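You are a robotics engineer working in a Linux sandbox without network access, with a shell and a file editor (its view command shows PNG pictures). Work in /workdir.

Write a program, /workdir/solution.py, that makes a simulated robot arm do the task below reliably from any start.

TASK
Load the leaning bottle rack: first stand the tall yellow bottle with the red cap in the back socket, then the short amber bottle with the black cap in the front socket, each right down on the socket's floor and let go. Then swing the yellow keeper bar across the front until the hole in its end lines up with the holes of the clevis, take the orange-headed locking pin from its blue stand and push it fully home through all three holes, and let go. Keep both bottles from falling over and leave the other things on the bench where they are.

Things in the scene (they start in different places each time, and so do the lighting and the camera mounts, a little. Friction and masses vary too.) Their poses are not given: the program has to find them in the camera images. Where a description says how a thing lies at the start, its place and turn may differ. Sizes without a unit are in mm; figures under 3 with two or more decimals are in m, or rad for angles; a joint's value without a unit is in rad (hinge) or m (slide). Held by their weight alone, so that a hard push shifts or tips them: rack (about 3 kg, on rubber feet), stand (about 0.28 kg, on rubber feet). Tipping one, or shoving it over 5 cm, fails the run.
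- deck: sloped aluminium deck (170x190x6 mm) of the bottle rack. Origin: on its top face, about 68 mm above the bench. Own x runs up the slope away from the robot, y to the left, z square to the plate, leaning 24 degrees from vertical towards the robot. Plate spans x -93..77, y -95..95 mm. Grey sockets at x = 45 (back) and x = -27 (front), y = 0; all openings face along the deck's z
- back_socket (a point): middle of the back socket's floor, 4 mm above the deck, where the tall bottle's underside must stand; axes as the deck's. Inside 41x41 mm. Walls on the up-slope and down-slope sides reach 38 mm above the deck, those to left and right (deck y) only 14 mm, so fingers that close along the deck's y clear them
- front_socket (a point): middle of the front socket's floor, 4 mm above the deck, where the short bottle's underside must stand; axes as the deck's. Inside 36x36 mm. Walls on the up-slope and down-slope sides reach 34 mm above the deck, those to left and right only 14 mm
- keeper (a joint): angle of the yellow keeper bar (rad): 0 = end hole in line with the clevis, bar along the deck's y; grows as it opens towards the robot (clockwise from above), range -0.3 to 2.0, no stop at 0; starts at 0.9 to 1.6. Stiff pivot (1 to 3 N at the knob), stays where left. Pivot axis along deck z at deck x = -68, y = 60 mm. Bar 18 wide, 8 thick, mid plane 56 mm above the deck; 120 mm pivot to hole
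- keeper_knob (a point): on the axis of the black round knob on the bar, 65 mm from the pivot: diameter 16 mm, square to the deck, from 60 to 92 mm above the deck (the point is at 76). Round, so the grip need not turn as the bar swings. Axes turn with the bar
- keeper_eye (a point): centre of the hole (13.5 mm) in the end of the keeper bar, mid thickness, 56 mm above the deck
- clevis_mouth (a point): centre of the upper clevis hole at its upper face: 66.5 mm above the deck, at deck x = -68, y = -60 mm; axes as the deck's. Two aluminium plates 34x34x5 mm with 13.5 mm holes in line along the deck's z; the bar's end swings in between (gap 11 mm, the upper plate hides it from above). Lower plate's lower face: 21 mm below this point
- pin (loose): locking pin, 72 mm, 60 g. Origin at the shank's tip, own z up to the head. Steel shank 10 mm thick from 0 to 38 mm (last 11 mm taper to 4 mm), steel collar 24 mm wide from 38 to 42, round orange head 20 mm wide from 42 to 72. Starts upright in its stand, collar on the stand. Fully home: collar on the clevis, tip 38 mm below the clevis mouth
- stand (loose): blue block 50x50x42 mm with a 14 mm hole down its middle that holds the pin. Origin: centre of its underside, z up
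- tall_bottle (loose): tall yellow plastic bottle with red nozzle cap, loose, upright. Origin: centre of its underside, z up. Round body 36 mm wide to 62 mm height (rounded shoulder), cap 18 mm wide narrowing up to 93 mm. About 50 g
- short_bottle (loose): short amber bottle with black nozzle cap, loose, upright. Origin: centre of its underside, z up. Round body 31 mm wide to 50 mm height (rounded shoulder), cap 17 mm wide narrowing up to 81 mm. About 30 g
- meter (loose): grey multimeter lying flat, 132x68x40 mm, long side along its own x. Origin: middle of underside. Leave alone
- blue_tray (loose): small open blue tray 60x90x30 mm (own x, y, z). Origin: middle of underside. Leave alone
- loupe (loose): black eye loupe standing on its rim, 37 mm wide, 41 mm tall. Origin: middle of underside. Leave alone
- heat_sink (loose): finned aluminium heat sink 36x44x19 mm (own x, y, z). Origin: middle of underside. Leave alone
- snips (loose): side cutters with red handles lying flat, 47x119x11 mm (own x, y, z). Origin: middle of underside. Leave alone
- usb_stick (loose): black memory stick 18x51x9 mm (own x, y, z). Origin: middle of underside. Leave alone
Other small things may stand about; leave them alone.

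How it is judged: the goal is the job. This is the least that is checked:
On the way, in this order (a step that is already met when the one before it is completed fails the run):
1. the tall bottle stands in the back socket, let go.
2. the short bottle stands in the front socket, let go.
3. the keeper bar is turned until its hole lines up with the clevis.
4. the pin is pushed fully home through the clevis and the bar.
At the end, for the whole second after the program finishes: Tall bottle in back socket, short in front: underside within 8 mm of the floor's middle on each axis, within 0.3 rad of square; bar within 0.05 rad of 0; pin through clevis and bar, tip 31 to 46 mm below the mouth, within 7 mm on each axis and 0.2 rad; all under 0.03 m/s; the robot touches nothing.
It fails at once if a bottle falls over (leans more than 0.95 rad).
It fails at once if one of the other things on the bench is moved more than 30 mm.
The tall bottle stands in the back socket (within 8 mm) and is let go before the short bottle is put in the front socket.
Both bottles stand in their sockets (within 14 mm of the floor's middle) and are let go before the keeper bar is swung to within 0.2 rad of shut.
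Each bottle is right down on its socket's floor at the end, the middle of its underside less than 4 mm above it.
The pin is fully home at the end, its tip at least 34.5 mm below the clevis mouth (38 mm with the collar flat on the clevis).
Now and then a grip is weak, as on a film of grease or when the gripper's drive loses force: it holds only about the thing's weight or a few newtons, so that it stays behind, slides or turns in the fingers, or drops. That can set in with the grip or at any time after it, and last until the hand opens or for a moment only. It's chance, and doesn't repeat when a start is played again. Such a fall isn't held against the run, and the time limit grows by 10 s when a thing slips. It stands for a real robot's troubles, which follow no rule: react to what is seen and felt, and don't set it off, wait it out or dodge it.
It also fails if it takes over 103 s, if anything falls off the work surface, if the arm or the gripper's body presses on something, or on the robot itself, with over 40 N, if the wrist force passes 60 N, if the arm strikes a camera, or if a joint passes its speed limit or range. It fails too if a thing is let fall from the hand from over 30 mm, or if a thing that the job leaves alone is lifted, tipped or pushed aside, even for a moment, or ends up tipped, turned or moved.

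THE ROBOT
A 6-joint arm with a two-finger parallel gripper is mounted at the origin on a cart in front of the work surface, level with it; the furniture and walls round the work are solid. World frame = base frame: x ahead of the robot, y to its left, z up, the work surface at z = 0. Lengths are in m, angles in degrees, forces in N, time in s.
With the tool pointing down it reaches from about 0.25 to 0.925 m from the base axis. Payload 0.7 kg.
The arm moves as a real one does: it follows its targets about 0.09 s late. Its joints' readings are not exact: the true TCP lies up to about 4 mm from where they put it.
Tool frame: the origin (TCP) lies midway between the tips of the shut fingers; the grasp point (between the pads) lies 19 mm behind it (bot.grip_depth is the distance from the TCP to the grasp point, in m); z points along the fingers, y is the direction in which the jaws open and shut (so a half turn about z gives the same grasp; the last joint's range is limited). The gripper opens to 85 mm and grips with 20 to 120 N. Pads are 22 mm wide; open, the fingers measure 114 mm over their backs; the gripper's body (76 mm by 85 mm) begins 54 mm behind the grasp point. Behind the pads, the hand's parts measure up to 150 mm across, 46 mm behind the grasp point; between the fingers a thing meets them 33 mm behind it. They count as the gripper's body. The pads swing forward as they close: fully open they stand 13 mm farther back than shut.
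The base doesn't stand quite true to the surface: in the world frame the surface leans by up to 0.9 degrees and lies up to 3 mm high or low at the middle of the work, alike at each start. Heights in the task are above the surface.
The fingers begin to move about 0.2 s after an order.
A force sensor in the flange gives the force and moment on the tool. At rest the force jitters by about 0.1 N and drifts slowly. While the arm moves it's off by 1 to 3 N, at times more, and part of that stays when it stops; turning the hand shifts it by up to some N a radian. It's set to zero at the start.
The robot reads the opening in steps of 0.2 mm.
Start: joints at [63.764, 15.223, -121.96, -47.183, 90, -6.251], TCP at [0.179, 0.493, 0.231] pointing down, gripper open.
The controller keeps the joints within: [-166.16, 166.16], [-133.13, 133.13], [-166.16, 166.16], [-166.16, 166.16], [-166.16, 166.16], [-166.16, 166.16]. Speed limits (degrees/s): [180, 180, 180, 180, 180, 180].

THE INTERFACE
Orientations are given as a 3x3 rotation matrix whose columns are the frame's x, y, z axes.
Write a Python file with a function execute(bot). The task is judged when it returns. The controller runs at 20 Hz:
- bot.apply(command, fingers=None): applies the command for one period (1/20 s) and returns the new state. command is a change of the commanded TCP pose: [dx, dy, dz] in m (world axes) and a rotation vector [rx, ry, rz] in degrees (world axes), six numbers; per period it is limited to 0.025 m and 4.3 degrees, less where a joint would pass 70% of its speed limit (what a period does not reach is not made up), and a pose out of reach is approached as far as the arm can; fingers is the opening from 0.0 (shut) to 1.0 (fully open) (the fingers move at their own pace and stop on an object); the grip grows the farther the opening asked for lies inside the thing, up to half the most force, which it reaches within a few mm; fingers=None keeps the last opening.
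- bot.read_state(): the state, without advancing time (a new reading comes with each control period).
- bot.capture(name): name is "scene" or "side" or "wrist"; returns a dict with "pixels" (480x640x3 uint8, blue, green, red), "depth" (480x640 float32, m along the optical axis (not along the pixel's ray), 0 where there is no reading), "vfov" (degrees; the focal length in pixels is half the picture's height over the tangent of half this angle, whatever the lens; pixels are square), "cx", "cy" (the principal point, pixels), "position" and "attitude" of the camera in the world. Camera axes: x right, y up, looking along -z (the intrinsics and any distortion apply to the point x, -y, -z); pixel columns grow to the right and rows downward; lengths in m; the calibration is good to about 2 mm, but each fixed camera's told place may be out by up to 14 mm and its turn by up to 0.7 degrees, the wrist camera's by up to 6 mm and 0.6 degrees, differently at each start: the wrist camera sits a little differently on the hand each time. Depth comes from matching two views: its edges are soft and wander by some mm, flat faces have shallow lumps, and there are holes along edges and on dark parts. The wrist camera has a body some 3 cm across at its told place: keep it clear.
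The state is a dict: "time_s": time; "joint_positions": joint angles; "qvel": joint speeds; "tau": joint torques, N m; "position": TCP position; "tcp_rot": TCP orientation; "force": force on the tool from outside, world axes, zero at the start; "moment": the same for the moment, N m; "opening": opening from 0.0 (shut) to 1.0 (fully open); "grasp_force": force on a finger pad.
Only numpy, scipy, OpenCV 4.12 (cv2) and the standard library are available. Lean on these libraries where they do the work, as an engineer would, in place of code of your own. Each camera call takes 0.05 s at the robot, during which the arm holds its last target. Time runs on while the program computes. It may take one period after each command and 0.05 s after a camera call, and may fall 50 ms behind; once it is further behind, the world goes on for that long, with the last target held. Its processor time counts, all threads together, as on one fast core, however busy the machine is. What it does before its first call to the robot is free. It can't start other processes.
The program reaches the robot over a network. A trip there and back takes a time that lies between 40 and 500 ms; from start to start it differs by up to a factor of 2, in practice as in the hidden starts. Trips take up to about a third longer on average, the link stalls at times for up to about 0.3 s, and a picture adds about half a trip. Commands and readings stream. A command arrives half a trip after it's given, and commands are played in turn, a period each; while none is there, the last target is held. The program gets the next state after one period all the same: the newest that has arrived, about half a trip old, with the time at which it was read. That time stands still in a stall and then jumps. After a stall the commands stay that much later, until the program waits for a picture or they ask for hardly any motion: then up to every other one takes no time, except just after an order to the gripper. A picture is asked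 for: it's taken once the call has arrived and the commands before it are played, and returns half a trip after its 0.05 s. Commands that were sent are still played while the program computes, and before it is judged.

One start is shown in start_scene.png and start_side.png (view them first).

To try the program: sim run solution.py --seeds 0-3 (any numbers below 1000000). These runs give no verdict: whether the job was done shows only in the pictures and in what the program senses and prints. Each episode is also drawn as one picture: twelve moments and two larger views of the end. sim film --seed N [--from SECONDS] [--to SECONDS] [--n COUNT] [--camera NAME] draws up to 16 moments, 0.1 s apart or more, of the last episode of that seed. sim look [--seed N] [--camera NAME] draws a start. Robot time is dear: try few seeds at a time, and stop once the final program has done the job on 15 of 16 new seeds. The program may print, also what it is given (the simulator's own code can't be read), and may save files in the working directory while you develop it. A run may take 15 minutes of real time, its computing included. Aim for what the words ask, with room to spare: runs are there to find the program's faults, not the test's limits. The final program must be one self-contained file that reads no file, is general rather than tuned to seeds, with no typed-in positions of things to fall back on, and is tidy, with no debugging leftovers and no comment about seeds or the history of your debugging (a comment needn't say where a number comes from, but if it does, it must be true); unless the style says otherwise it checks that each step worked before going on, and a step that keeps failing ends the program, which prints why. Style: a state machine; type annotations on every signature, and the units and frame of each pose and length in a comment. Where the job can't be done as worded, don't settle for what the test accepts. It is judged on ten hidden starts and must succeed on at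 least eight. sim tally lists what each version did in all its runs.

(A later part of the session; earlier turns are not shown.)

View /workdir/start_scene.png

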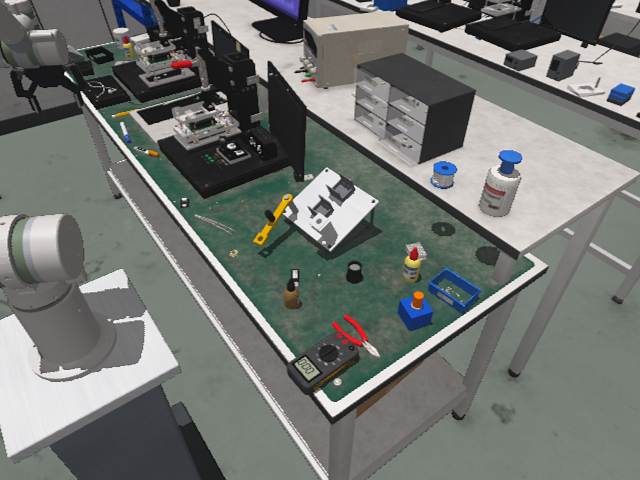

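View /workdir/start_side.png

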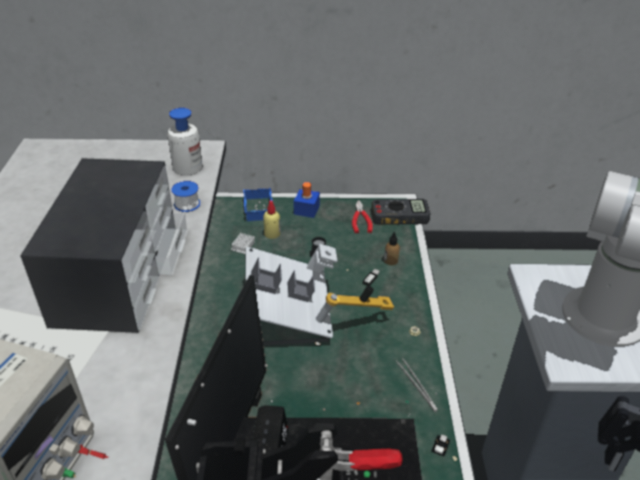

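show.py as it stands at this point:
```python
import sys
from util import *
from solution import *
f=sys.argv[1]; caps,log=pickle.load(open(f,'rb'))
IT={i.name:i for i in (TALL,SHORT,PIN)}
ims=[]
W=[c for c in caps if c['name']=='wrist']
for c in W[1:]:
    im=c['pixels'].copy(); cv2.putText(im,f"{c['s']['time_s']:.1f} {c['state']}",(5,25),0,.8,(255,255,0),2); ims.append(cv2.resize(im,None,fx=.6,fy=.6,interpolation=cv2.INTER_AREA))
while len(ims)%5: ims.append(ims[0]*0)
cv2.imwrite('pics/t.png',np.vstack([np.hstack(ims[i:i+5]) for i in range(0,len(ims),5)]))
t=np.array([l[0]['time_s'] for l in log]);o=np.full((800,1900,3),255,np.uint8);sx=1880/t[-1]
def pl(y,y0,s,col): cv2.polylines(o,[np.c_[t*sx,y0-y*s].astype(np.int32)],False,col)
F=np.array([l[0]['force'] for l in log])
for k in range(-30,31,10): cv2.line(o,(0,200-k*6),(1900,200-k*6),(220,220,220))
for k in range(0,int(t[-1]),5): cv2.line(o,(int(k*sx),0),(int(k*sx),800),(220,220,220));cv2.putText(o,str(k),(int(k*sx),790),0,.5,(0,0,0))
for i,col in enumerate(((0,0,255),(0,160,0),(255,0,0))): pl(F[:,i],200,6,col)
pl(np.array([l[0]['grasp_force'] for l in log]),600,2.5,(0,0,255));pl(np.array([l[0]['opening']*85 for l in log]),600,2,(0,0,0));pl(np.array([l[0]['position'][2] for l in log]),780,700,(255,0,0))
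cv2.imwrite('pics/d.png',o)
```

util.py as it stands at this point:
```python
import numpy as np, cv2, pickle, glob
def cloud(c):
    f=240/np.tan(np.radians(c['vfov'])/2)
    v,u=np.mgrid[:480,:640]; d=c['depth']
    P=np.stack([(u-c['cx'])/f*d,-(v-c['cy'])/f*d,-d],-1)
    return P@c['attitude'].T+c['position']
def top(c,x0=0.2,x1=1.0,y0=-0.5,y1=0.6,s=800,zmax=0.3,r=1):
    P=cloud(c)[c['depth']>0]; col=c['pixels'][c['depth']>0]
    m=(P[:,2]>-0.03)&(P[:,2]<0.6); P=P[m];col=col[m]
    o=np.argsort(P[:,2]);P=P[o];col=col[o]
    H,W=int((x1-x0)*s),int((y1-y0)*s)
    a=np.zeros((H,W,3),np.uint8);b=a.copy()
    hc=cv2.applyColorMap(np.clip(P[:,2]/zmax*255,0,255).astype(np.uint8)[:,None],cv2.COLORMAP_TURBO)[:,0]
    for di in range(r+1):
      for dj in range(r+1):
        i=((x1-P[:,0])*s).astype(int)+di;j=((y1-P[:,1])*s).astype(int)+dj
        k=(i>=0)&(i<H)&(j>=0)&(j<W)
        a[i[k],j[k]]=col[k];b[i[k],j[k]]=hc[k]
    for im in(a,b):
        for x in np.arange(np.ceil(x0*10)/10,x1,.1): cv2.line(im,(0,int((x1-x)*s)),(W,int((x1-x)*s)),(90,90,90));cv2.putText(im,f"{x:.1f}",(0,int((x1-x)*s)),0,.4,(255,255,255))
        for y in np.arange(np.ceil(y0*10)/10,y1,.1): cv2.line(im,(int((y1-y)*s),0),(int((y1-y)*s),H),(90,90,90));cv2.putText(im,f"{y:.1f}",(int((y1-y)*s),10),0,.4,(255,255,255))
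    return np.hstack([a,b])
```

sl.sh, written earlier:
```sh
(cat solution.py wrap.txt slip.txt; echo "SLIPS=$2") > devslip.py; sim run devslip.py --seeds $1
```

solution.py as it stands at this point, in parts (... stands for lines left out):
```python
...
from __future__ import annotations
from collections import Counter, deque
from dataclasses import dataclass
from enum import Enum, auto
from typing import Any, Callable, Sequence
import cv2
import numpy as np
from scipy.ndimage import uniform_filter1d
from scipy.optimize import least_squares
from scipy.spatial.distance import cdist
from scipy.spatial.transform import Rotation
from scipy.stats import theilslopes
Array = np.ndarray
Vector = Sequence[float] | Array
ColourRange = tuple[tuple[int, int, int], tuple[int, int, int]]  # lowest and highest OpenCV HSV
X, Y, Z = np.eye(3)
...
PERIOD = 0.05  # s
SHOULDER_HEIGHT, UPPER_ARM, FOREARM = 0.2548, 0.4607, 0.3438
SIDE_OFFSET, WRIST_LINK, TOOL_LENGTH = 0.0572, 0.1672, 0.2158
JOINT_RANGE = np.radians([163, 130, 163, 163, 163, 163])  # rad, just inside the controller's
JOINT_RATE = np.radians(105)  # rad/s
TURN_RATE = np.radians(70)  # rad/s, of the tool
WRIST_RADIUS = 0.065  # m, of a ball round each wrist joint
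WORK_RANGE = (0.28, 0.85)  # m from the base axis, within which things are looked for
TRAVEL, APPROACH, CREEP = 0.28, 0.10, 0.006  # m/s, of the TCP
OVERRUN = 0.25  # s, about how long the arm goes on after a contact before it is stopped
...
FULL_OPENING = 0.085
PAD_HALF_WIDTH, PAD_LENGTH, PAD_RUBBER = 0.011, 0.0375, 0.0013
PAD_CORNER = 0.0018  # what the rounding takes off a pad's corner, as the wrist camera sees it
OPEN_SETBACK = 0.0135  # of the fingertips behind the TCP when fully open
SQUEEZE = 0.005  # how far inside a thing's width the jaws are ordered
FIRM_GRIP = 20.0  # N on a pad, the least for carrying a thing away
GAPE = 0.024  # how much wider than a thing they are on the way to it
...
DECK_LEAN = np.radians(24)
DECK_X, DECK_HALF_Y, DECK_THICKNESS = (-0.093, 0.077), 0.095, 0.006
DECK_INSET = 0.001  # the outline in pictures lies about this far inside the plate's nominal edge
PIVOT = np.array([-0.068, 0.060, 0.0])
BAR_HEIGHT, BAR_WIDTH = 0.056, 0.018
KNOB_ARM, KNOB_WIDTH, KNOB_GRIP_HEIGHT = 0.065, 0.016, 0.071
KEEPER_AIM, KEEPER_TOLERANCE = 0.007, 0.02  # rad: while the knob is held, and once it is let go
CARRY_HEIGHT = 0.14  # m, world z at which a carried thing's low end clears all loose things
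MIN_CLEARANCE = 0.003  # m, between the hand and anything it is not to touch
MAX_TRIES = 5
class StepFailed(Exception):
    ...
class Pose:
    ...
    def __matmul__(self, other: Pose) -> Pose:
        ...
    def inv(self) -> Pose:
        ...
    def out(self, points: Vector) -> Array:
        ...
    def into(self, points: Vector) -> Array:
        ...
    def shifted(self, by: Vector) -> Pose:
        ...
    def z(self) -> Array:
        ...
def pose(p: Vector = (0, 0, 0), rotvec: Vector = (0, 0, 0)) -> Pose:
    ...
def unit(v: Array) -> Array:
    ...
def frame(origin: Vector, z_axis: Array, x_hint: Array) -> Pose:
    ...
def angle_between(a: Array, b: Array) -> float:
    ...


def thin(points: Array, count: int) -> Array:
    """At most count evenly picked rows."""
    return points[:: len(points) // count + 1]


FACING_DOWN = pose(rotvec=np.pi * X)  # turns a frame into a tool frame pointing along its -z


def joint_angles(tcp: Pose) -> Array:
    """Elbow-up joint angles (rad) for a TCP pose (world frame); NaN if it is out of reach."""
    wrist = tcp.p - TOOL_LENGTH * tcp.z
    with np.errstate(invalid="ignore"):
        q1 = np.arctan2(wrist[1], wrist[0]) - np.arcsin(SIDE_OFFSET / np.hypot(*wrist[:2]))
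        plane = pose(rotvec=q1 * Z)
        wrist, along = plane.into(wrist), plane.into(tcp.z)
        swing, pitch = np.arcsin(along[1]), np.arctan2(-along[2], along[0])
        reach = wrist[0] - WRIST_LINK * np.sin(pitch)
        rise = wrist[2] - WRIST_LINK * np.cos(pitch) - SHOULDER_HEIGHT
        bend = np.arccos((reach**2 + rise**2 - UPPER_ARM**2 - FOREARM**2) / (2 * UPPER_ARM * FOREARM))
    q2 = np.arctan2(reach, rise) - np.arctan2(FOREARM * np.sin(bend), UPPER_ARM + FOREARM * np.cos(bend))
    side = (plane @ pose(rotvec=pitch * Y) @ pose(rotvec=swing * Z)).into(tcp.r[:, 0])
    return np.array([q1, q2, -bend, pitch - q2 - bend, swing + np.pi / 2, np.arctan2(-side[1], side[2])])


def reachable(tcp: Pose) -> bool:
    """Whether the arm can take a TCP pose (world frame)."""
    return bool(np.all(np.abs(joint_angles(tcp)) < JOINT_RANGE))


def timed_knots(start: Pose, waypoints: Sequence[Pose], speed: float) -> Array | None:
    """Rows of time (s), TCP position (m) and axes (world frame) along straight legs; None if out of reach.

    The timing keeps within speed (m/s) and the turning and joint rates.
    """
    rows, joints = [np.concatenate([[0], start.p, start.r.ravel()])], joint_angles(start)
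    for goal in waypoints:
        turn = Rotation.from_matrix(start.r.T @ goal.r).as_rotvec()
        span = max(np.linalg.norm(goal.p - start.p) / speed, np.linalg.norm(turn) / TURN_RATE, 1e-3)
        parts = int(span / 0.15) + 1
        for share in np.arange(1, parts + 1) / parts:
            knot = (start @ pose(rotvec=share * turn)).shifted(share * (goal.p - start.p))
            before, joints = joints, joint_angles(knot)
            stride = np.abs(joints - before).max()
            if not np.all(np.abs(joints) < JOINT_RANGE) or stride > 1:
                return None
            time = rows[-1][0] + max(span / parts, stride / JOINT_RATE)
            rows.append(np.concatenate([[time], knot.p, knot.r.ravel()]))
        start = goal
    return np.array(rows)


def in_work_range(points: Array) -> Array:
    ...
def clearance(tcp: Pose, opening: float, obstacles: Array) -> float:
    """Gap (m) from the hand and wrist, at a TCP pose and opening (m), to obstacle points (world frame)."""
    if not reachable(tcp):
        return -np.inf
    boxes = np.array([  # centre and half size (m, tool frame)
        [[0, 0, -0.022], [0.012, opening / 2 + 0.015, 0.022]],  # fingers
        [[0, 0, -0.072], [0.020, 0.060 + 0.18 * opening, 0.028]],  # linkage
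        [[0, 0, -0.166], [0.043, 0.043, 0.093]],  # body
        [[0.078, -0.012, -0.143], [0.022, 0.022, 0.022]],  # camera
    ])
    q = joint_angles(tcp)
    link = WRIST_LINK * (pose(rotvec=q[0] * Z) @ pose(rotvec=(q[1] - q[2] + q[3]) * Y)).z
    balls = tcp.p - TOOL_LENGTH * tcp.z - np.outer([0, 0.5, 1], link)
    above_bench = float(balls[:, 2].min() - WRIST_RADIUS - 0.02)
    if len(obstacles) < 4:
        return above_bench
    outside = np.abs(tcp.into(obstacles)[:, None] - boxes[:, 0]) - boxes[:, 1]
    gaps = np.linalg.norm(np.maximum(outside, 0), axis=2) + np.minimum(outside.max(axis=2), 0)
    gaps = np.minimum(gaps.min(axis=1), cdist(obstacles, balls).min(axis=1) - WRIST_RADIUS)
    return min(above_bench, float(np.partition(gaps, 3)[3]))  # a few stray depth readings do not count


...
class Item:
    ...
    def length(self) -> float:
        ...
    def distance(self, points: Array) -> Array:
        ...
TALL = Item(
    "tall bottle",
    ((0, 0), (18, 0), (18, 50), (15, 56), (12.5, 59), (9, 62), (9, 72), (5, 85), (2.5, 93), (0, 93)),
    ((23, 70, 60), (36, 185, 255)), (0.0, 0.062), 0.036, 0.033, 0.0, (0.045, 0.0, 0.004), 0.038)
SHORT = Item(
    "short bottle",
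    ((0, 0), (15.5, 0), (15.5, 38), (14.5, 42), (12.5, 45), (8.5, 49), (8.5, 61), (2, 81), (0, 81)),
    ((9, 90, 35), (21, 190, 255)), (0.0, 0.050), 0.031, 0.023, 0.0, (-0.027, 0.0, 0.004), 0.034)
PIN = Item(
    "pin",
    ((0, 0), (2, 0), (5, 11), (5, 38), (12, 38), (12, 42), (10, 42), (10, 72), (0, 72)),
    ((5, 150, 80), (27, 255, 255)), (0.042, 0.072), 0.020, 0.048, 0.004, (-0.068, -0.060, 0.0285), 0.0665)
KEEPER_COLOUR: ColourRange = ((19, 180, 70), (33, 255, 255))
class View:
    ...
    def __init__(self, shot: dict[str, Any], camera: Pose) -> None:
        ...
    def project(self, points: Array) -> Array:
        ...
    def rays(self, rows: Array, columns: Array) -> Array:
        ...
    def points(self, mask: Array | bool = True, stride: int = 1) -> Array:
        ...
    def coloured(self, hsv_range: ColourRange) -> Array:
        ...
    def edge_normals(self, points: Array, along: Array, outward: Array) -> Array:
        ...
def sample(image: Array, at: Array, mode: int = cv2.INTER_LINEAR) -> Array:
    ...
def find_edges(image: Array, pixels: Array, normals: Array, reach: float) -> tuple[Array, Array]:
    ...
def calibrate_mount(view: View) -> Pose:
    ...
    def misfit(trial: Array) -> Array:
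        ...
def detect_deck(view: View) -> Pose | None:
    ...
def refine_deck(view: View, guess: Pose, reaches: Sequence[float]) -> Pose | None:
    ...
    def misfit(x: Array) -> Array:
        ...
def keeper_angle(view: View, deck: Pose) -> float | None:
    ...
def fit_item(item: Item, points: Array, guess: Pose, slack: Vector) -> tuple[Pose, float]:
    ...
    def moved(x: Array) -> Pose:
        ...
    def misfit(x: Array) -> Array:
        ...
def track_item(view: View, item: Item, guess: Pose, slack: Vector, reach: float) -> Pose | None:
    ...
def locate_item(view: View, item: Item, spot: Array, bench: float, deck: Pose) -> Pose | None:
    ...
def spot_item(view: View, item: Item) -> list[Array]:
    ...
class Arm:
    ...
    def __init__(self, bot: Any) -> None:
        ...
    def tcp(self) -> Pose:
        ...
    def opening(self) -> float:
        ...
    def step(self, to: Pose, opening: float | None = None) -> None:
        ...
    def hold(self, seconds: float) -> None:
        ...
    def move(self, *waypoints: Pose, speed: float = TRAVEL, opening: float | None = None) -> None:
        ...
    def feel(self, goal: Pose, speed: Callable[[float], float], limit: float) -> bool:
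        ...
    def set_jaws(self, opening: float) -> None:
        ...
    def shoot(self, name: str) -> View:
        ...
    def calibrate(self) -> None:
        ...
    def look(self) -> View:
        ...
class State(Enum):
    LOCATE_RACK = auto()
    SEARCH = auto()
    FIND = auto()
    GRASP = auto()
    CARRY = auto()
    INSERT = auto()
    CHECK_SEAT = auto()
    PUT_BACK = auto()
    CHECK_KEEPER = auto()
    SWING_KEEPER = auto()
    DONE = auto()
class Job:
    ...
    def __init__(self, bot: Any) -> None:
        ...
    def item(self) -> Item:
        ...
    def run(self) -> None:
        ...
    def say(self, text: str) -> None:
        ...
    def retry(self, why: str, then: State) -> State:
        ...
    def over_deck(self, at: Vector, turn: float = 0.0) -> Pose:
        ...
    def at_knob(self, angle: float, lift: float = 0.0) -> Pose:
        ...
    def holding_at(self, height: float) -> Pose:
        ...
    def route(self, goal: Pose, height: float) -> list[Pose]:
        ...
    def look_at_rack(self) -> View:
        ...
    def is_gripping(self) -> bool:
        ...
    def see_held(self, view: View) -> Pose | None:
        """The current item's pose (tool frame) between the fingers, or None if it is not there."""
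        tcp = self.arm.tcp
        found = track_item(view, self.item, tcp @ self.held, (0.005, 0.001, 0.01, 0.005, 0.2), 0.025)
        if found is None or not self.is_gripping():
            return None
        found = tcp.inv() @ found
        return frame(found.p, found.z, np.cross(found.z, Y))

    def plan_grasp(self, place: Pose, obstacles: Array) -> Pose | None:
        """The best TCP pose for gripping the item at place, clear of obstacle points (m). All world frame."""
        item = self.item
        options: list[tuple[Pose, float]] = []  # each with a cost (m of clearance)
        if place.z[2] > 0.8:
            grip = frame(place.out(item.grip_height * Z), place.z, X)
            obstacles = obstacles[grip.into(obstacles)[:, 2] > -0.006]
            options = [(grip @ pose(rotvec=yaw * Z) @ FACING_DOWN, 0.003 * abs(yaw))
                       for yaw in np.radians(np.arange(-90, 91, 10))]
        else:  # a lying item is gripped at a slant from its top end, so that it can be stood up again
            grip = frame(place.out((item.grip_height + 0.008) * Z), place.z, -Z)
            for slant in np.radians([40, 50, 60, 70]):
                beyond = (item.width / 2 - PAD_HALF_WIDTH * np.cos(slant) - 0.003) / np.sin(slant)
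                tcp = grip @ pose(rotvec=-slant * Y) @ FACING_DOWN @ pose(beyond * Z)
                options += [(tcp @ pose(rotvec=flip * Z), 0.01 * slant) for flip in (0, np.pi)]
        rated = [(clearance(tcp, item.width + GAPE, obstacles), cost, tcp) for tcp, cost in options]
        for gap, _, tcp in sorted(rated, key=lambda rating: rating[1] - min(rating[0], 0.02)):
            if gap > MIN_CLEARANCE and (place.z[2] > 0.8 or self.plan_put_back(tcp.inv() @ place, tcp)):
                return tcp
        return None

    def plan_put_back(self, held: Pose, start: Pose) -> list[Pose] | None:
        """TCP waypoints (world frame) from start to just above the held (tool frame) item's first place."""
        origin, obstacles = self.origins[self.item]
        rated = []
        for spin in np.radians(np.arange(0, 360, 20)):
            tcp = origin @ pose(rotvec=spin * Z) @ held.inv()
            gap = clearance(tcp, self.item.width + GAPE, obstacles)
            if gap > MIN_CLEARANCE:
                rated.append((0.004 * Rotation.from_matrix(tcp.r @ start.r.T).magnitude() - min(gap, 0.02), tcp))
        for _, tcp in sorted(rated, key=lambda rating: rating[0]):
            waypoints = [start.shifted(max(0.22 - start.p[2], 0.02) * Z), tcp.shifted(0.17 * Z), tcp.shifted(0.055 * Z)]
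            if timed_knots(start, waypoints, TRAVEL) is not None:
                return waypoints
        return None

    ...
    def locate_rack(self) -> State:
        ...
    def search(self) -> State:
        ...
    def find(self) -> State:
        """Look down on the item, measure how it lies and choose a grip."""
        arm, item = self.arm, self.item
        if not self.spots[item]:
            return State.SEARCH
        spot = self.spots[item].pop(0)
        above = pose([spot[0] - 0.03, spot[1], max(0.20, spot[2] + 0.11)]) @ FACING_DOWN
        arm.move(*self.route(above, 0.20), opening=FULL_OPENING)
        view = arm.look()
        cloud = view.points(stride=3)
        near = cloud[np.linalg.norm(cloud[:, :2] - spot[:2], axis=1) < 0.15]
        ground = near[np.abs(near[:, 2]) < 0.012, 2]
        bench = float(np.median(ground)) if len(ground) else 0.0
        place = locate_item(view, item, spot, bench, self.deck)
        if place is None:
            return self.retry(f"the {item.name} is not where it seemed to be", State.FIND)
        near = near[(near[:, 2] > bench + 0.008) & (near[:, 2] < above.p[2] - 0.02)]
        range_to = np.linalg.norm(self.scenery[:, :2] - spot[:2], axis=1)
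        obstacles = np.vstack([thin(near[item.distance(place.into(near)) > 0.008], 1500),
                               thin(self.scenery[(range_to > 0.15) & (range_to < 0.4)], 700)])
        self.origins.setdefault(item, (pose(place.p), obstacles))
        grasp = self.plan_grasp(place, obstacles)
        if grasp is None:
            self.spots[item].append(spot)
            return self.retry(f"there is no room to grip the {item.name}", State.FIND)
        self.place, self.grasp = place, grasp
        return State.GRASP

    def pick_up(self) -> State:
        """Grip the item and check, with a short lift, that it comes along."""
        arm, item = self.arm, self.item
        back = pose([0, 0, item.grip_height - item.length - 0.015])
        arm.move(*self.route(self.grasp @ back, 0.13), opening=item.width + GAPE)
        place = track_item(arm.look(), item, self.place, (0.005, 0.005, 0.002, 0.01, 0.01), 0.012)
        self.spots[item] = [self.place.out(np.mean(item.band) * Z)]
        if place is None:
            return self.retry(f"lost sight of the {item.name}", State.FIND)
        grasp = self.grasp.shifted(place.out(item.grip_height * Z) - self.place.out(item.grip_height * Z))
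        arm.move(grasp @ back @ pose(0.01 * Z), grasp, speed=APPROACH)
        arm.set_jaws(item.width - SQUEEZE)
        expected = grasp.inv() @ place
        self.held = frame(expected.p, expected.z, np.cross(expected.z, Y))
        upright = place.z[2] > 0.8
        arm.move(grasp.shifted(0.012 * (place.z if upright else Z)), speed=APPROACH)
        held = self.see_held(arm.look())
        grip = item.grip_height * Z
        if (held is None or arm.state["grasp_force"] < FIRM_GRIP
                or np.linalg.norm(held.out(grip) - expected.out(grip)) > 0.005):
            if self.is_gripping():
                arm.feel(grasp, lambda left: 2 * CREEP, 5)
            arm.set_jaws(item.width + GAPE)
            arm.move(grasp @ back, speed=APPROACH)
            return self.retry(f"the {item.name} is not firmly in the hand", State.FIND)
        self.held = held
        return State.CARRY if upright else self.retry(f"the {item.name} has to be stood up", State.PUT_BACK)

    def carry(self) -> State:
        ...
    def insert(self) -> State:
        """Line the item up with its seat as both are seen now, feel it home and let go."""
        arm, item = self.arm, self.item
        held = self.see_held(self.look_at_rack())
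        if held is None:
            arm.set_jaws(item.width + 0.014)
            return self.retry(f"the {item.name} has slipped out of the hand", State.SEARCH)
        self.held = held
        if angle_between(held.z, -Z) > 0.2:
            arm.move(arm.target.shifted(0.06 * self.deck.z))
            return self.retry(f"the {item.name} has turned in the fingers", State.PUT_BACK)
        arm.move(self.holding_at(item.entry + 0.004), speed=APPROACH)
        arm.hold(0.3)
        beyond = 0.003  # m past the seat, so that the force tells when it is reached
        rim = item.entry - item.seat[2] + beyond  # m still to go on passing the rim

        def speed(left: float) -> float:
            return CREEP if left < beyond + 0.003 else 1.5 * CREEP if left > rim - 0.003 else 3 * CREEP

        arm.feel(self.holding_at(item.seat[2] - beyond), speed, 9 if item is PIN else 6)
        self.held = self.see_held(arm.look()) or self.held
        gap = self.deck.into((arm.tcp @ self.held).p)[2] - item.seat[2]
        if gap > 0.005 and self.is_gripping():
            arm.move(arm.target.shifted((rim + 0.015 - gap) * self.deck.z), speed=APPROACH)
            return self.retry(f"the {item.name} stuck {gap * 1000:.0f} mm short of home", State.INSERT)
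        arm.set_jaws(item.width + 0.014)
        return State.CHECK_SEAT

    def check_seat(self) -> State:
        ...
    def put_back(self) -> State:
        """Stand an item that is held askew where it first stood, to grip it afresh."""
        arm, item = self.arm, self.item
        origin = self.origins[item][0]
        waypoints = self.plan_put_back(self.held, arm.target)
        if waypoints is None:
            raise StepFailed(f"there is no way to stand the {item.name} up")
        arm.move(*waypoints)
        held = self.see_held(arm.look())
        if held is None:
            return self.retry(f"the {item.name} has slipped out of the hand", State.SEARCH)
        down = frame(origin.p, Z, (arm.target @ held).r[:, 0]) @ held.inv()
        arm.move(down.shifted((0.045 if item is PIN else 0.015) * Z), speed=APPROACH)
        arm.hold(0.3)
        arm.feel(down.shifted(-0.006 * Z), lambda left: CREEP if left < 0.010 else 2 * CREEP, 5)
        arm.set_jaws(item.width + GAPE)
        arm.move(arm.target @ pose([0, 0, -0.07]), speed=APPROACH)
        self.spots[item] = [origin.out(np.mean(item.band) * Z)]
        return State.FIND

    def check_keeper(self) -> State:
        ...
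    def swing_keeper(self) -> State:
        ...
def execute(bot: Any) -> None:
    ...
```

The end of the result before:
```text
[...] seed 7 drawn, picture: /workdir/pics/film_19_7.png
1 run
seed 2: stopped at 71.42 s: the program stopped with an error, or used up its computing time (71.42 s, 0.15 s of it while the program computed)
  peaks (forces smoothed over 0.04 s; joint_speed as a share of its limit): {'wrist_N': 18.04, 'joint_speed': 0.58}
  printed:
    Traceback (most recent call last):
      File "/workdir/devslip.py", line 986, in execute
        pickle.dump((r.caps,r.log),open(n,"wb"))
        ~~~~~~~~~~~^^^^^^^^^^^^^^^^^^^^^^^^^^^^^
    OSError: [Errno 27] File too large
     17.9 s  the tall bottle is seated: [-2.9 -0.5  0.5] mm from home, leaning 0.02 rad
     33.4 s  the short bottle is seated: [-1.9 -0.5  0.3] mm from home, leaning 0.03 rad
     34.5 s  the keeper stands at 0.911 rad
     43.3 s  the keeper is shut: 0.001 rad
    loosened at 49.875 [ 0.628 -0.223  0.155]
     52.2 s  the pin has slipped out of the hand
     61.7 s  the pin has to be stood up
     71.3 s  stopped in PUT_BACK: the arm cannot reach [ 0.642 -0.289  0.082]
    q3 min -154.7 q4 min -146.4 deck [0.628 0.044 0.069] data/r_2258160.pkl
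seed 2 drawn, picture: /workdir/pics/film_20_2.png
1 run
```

```bash
cd /workdir; rm data/r_2256704.pkl data/r_2258160.pkl; python3 show.py data/r_2257305.pkl; sim film --seed 4 --from 12 --to 42 --n 16 --camera side; sim film --seed 2 --from 52 --to 71 --n 12 --camera scene
```

View /workdir/pics/t.png

View /workdir/pics/d.png

```text
picture: /workdir/pics/part_0_4.png
picture: /workdir/pics/part_1_2.png
```

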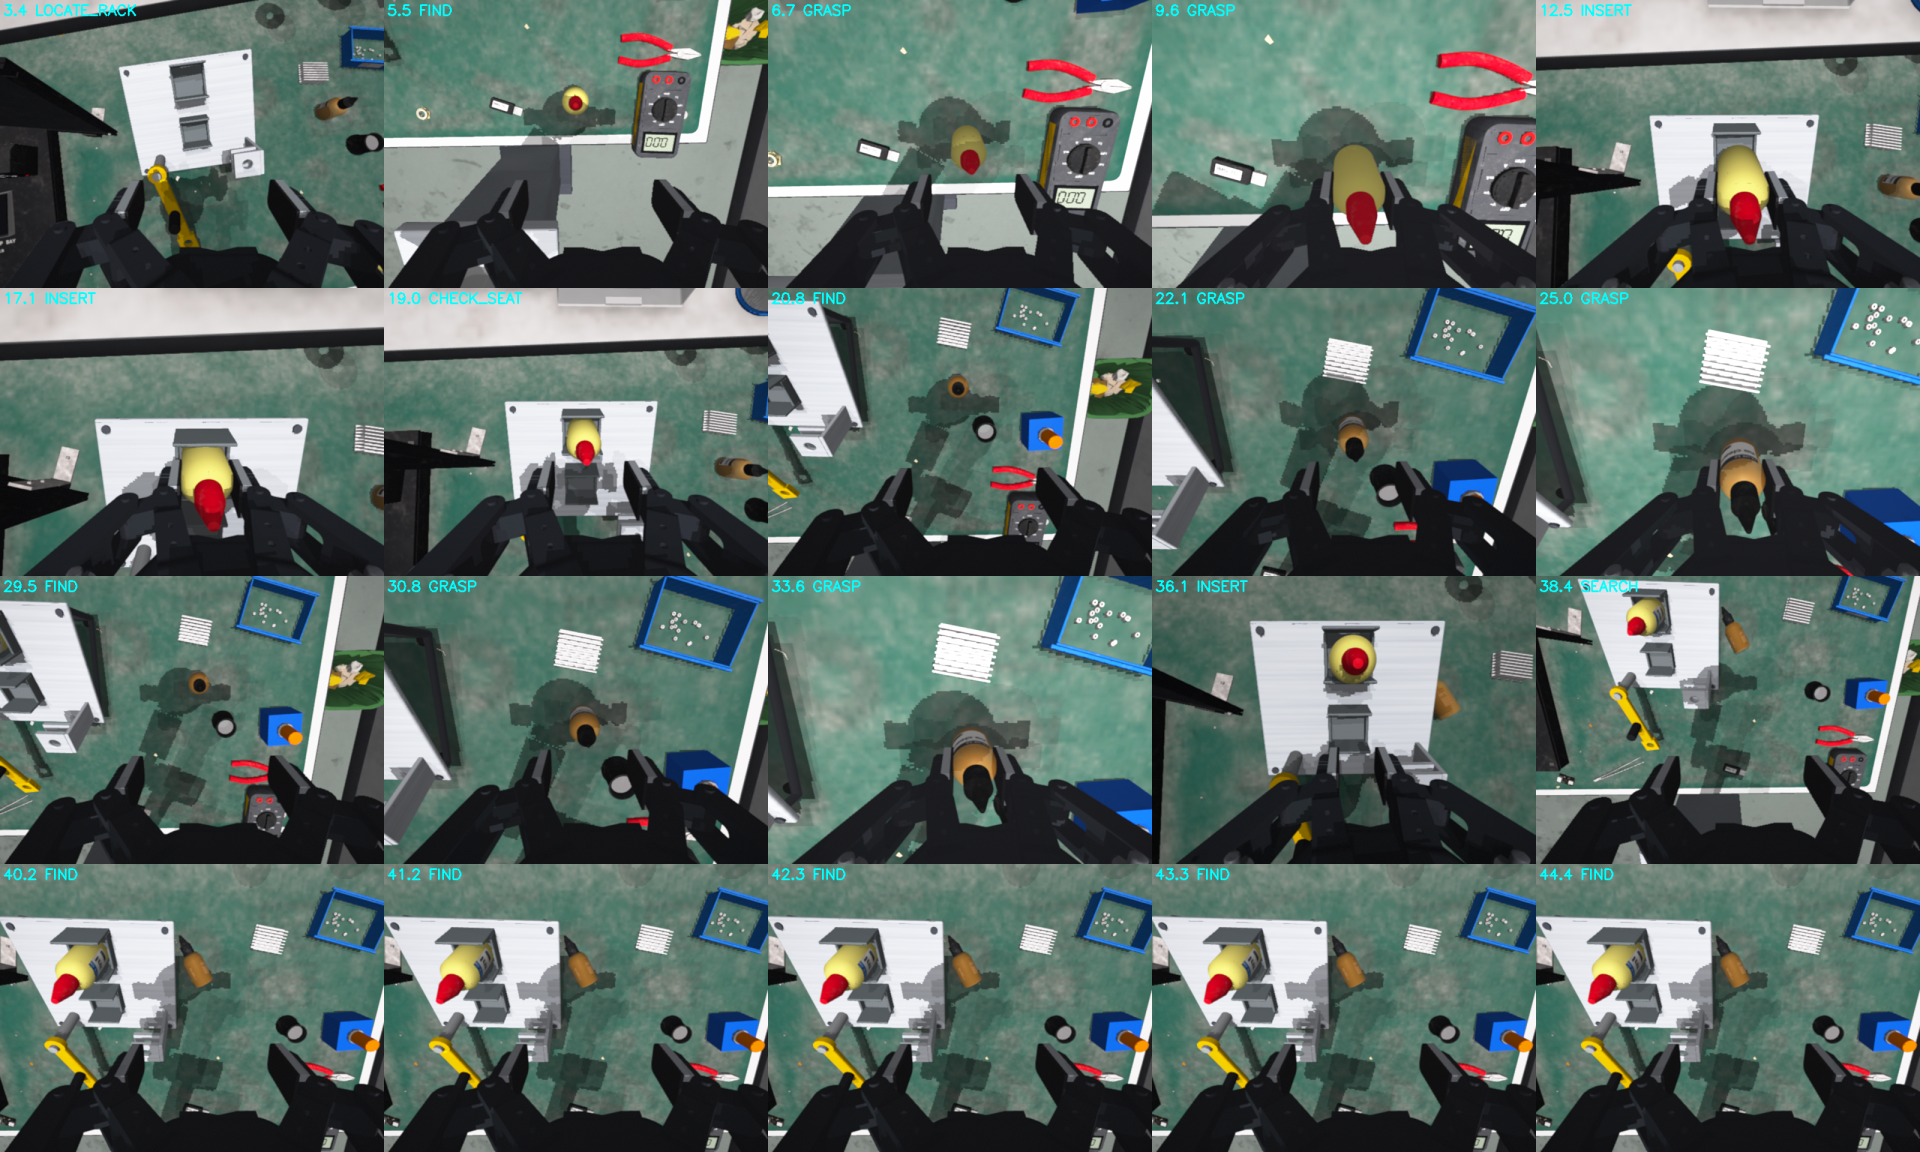

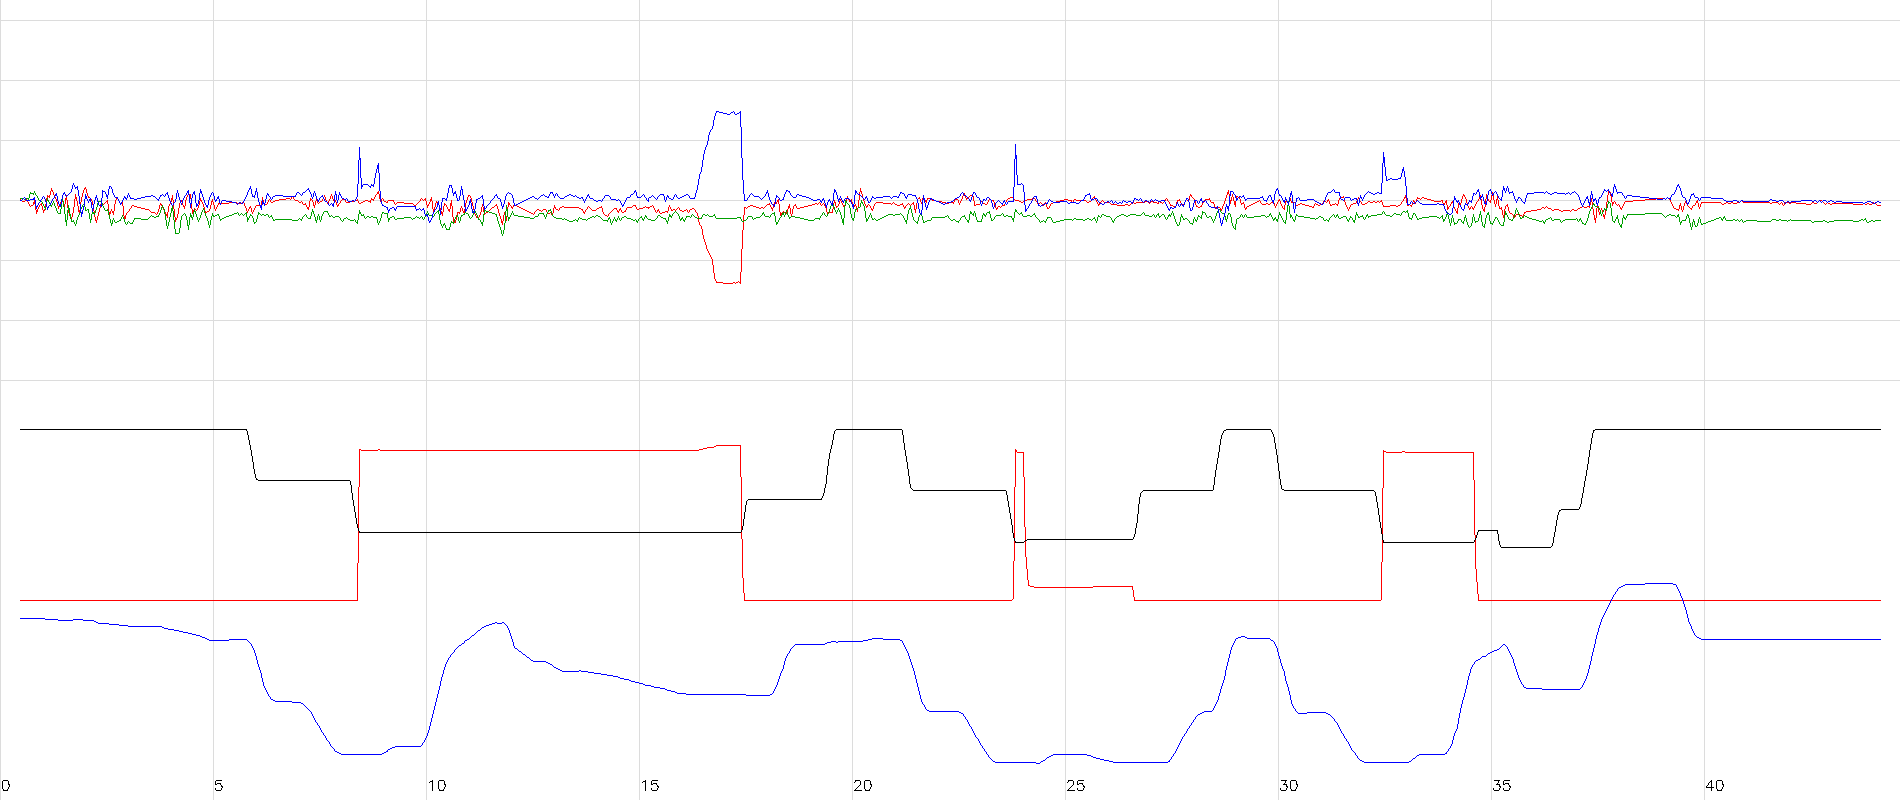

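View /workdir/pics/part_0_4.png

View /workdir/pics/part_1_2.png

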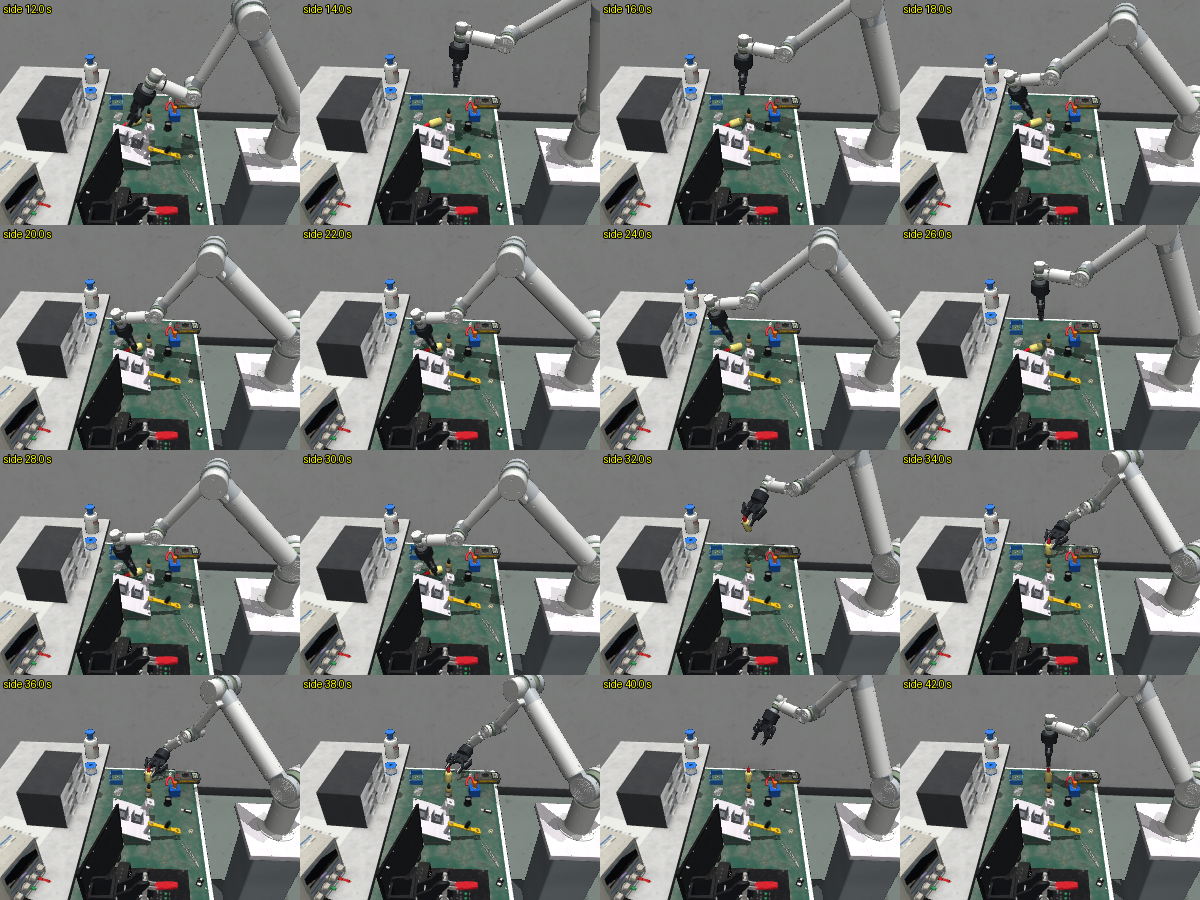

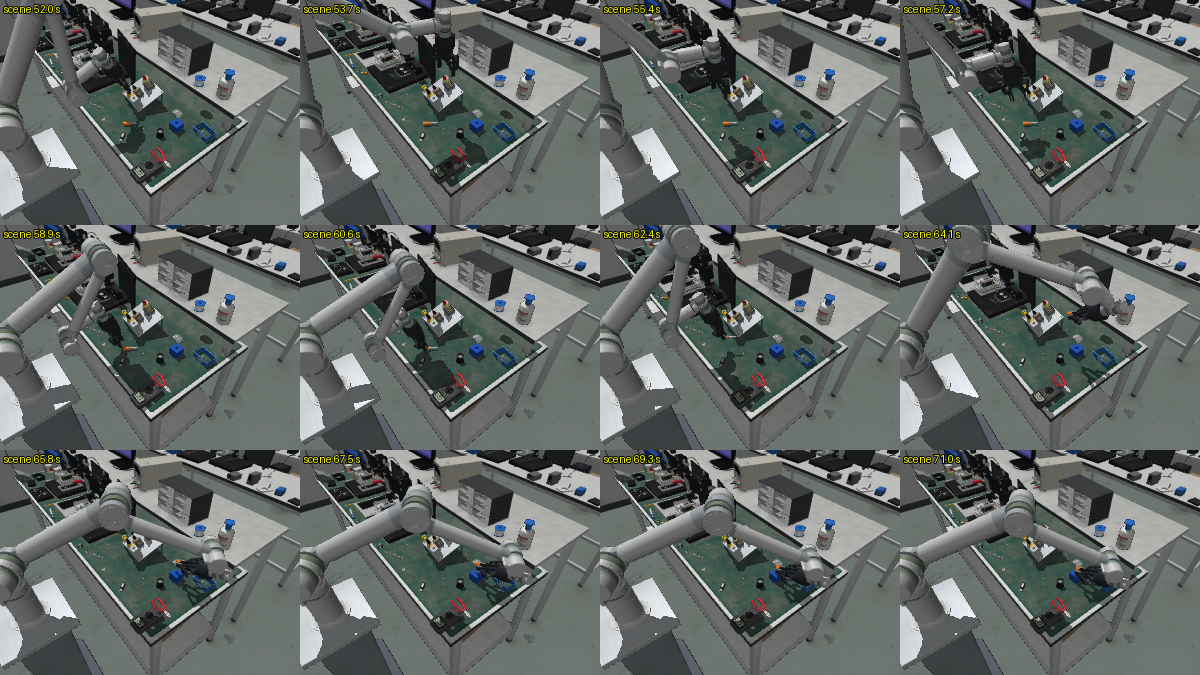

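```bash
cd /workdir; python3 - <<'E'
s=open('solution.py').read()
def rep(a,b):
    global s
    assert a in s,a
    s=s.replace(a,b)
def between(a,b,new):
    global s
    i=s.index(a);j=s.index(b,i)
    s=s[:i]+new+s[j:]
between('''        tcp = self.arm.tcp
        found = track_item(view, self.item, tcp @ self.held''','    def plan_grasp','''        if not self.is_gripping():
            return None
        tcp, grip = self.arm.tcp, pose(self.item.grip_height * Z)
        for turned in (0, 0.5, -0.5):  # rad about the jaws' axis
            guess = tcp @ self.held @ grip @ pose(rotvec=turned * Y) @ grip.inv()
            found = track_item(view, self.item, guess, (0.005, 0.001, 0.01, 0.005, 0.2), 0.025)
            if found is not None:
                return in_jaws(tcp.inv() @ found)
        return None

''')
rep('''        expected = grasp.inv() @ place
        self.held = frame(expected.p, expected.z, np.cross(expected.z, Y))
''','''        expected = self.held = in_jaws(grasp.inv() @ place)
''')
rep('''FACING_DOWN = pose(rotvec=np.pi * X)  # turns a frame into a tool frame pointing along its -z
''','''FACING_DOWN = pose(rotvec=np.pi * X)  # turns a frame into a tool frame pointing along its -z
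BACKED_OFF = pose(-0.07 * Z)  # tool frame: the hand drawn back until the fingers are clear of a thing


def in_jaws(held: Pose) -> Pose:
    """A round thing's pose (tool frame), spun about its axis until its y lies along the jaws' travel."""
    return frame(held.p, held.z, np.cross(held.z, Y))


def stands(place: Pose) -> bool:
    """Whether a thing at this pose (world frame) stands or leans, rather than lies."""
    return bool(place.z[2] > 0.8)
''')
rep("if place.z[2] > 0.8:","if stands(place):")
rep("(place.z[2] > 0.8 or self.plan_put_back","(stands(place) or self.plan_put_back")
rep('''        upright = place.z[2] > 0.8
        arm.move(grasp.shifted(0.012 * (place.z if upright else Z)), speed=APPROACH)''','''        arm.move(grasp.shifted(0.012 * (place.z if stands(place) else Z)), speed=APPROACH)''')
rep("State.CARRY if upright else","State.CARRY if stands(place) else")
rep("rated = [(clearance(tcp, item.width + GAPE, obstacles), cost, tcp) for tcp, cost in options]","rated = [(self.room(tcp, obstacles), cost, tcp) for tcp, cost in options]")
rep("gap = clearance(tcp, self.item.width + GAPE, obstacles)","gap = self.room(tcp, obstacles)")
rep("    def plan_grasp",'''    def room(self, tcp: Pose, obstacles: Array) -> float:
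        """Least gap (m) to obstacle points of the hand, open round the item at tcp or backed off (world frame)."""
        return min(clearance(at, self.item.width + GAPE, obstacles) for at in (tcp, tcp @ BACKED_OFF))

    def plan_grasp''')
rep("    if not reachable(tcp):\n        return -np.inf\n    boxes","    q = joint_angles(tcp)\n    if not np.all(np.abs(q) < JOINT_RANGE - 0.05) or q[2] > -0.4:  # keep some elbow bend in hand\n        return -np.inf\n    boxes")
rep("    q = joint_angles(tcp)\n    link =","    link =")
between("def reachable","def timed_knots","")
rep("arm.move(*self.route(self.grasp @ back, 0.13), opening","arm.move(*self.route(self.grasp @ back, 0.13 if stands(self.place) else 0.20), opening")
between('''        if held is None:
            arm.set_jaws(item.width + 0.014)''','''        arm.move(self.holding_at(item.entry + 0.004)''','''        if not self.is_gripping():
            arm.set_jaws(item.width + 0.014)
            return self.retry(f"the {item.name} has slipped out of the hand", State.CHECK_SEAT)
        if held is None or angle_between(held.z, -Z) > 0.2:
            self.held = held or self.held
            arm.move(arm.target.shifted(0.06 * self.deck.z))
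            return self.retry(f"the {item.name} has turned in the fingers", State.PUT_BACK)
        slid = np.linalg.norm(held.p - self.held.p)
        if slid > 0.003:
            self.say(f"the {item.name} has slid {slid * 1000:.0f} mm in the fingers")
        self.held = held
''')
rep('''        held = self.see_held(arm.look())
        if held is None:
            return self.retry(f"the {item.name} has slipped out of the hand", State.SEARCH)
''','''        held = self.see_held(arm.look()) or self.held
        if not self.is_gripping():
            return self.retry(f"the {item.name} has slipped out of the hand", State.SEARCH)
''')
rep("arm.move(arm.target @ pose([0, 0, -0.07]), speed=APPROACH)","arm.move(arm.target @ BACKED_OFF, speed=APPROACH)")
rep('''            self.spots[item].append(spot)
            return self.retry(f"there is no room to grip the {item.name}", State.FIND)''','''            self.spots[item].insert(0, place.out(np.mean(item.band) * Z))
            return self.retry(f"there is no room to grip the {item.name}", State.FIND)''')
open('solution.py','w').write(s)
w=open('wrap.txt').read()
w=w.replace('pickle.dump((r.caps,r.log),open(n,"wb"))','[c.update(depth=c["depth"].astype(np.float16) if c["name"]!="wrist" else (np.clip(c["depth"],0,3)*2e4).astype(np.uint16),pixels=cv2.imencode(".jpg",c["pixels"],[1,97])[1]) for c in r.caps]; pickle.dump((r.caps,r.log),open(n,"wb"))')
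w=w.replace("    print('q3 min'","    g=np.array([l[0]['grasp_force'] for l in r.log]); k=(g>.1)&(g<15); k=k[1:-1]&k[2:]; print('weak at',sorted({round(r.log[i][0]['time_s']) for i in np.nonzero(k)[0]}))\n    print('q3 min'")
open('wrap.txt','w').write(w)
open('util.py','a').write('''
_load=pickle.load
def _l(f):
    d=_load(f)
    for c in d[0]:
        if c['pixels'].ndim<3: c['pixels']=cv2.imdecode(c['pixels'],1); c['depth']=c['depth'].astype(np.float32)/(2e4 if c['name']=='wrist' else 1)
    return d
pickle.load=_l
''')
E
python3 - <<'E'
import sys;sys.path.insert(0,'/workdir')
from util import *
for f in sorted(glob.glob('/workdir/old/r_*')+glob.glob('/workdir/data/r_*')):
    caps,log=pickle.load(open(f,'rb'));g=np.array([l[0]['grasp_force'] for l in log]);k=(g>.1)&(g<15);k=k[:-1]&k[1:]
    print(f[-12:],sorted({(round(log[i][0]['time_s']),log[i][3],round(g[i])) for i in np.nonzero(k)[0]}))
E
cat > force.txt <<'E'

# test harness: pretend once that a check failed
_cs=Job.check_seat; _seen=set()
def _c(s):
    it=s.item; n=_cs(s)
    if it.name[:3] in RESEAT and it not in _seen and (not s.todo or s.todo[0] is not it):
        _seen.add(it); s.todo.insert(0,it); s.spots[it]=[(s.deck@pose(it.seat)).out(np.mean(it.band)*Z)]; print('forced reseat'); return State.FIND
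    return n
Job.check_seat=_c
_in=Job.insert
def _n(s):
    if s.item.name[:3] in BACK and ('b',s.item) not in _seen:
        _seen.add(('b',s.item)); s.arm.move(s.arm.target.shifted(0.06*s.deck.z)); print('forced put back'); return State.PUT_BACK
    return _in(s)
Job.insert=_n
E
(cat solution.py wrap.txt force.txt; echo "RESEAT=('tal','pin');BACK=()") > devf.py; sim run devf.py --seeds 9
(cat solution.py wrap.txt force.txt; echo "RESEAT=('sho',);BACK=('sho',)") > devf.py; sim run devf.py --seeds 10
bash sl.sh 2 "[('pin','CARRY',16,10),('pin','SWING_KEEPER',25,25)]"
```

```text
_2249774.pkl [(48, 'GRASP', 14)]
_2249777.pkl []
_2249783.pkl []
_2249833.pkl [(48, 'GRASP', 5), (48, 'GRASP', 14)]
_2255175.pkl [(9, 'GRASP', 4), (9, 'GRASP', 7), (31, 'GRASP', 3), (31, 'GRASP', 7), (32, 'GRASP', 1), (32, 'GRASP', 2), (33, 'GRASP', 2), (33, 'GRASP', 3), (34, 'GRASP', 2), (35, 'GRASP', 2)]
_2257305.pkl [(24, 'GRASP', 5), (24, 'GRASP', 6), (25, 'GRASP', 5), (26, 'GRASP', 5), (27, 'GRASP', 5)]
_2243337.pkl []
_2244501.pkl []
_2244686.pkl [(22, 'GRASP', 11), (22, 'GRASP', 12), (23, 'CARRY', 11), (23, 'GRASP', 11), (24, 'CARRY', 11), (25, 'CARRY', 11), (25, 'INSERT', 11), (26, 'INSERT', 11), (27, 'INSERT', 11), (28, 'INSERT', 11), (28, 'INSERT', 12), (28, 'INSERT', 13), (29, 'INSERT', 11), (29, 'INSERT', 12), (29, 'INSERT', 14)]
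_2244694.pkl []
_2245059.pkl []
_2245464.pkl []
seed 9: ran (109.72 s, 0.72 s of it while the program computed)
  peaks (forces smoothed over 0.04 s; joint_speed as a share of its limit): {'wrist_N': 43.44, 'joint_speed': 0.58}
  printed:
     17.6 s  the tall bottle is seated: [-3.3 -0.6  0.8] mm from home, leaning 0.01 rad
    forced reseat
     31.0 s  the tall bottle is seated: [-3.4 -0.4  0.9] mm from home, leaning 0.02 rad
     46.8 s  the short bottle is seated: [-2.1  0.6  0.7] mm from home, leaning 0.04 rad
     47.9 s  the keeper stands at 1.582 rad
     57.7 s  the keeper is shut: 0.006 rad
     65.7 s  the pin is not firmly in the hand
     79.0 s  the pin is seated: [-0.3  0.3 -0.6] mm from home, leaning 0.04 rad
    forced reseat
     89.5 s  the pin has turned in the fingers
    108.2 s  the pin is seated: [ 0.3  0.  -0.2] mm from home, leaning 0.05 rad
    108.2 s  done
    weak at [63]
    q3 min -150.0 q4 min -138.3 deck [0.652 0.01  0.071] data/r_2264199.pkl
seed 9 drawn, picture: /workdir/pics/film_21_9.png
1 run
seed 10: ran (96.99 s, 0.47 s of it while the program computed)
  peaks (forces smoothed over 0.04 s; joint_speed as a share of its limit): {'wrist_N': 22.59, 'joint_speed': 0.56}
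  printed:
     18.7 s  the tall bottle is seated: [-3.3  1.3  1. ] mm from home, leaning 0.01 rad
    forced put back
     48.5 s  the short bottle is seated: [-2.5  0.9  1. ] mm from home, leaning 0.02 rad
    forced reseat
     62.1 s  the short bottle is seated: [-2.9  1.1  0.8] mm from home, leaning 0.01 rad
     63.3 s  the keeper stands at 1.241 rad
     72.9 s  the keeper is shut: 0.001 rad
     81.4 s  the pin is not firmly in the hand
     95.5 s  the pin is seated: [-1.9  2.2 -0. ] mm from home, leaning 0.04 rad
     95.5 s  done
    weak at [78, 79, 80]
    q3 min -148.2 q4 min -128.5 deck [ 0.657 -0.01   0.069] data/r_2266039.pkl
seed 10 drawn, picture: /workdir/pics/film_22_10.png
1 run
seed 2: ran (96.98 s, 0.31 s of it while the program computed)
  peaks (forces smoothed over 0.04 s; joint_speed as a share of its limit): {'wrist_N': 19.87, 'joint_speed': 0.58}
  printed:
     18.0 s  the tall bottle is seated: [-3.3 -0.8  0.6] mm from home, leaning 0.02 rad
     33.5 s  the short bottle is seated: [-2.7 -0.   0.3] mm from home, leaning 0.02 rad
     34.6 s  the keeper stands at 0.911 rad
    loosened at 38.75 [0.513 0.059 0.096]
     42.1 s  the keeper stands at 0.160 rad
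     49.4 s  the keeper is shut: -0.000 rad
    loosened at 56.0083 [ 0.626 -0.223  0.153]
     58.3 s  the pin has slipped out of the hand
     59.6 s  the pin is not in its place
     69.1 s  the pin has to be stood up
     95.5 s  the pin is seated: [-1.3  1.6 -0.6] mm from home, leaning 0.02 rad
     95.5 s  done
    weak at [68]
    q3 min -154.9 q4 min -147.9 deck [0.628 0.043 0.069] data/r_2267692.pkl
seed 2 drawn, picture: /workdir/pics/film_23_2.png
1 run
```

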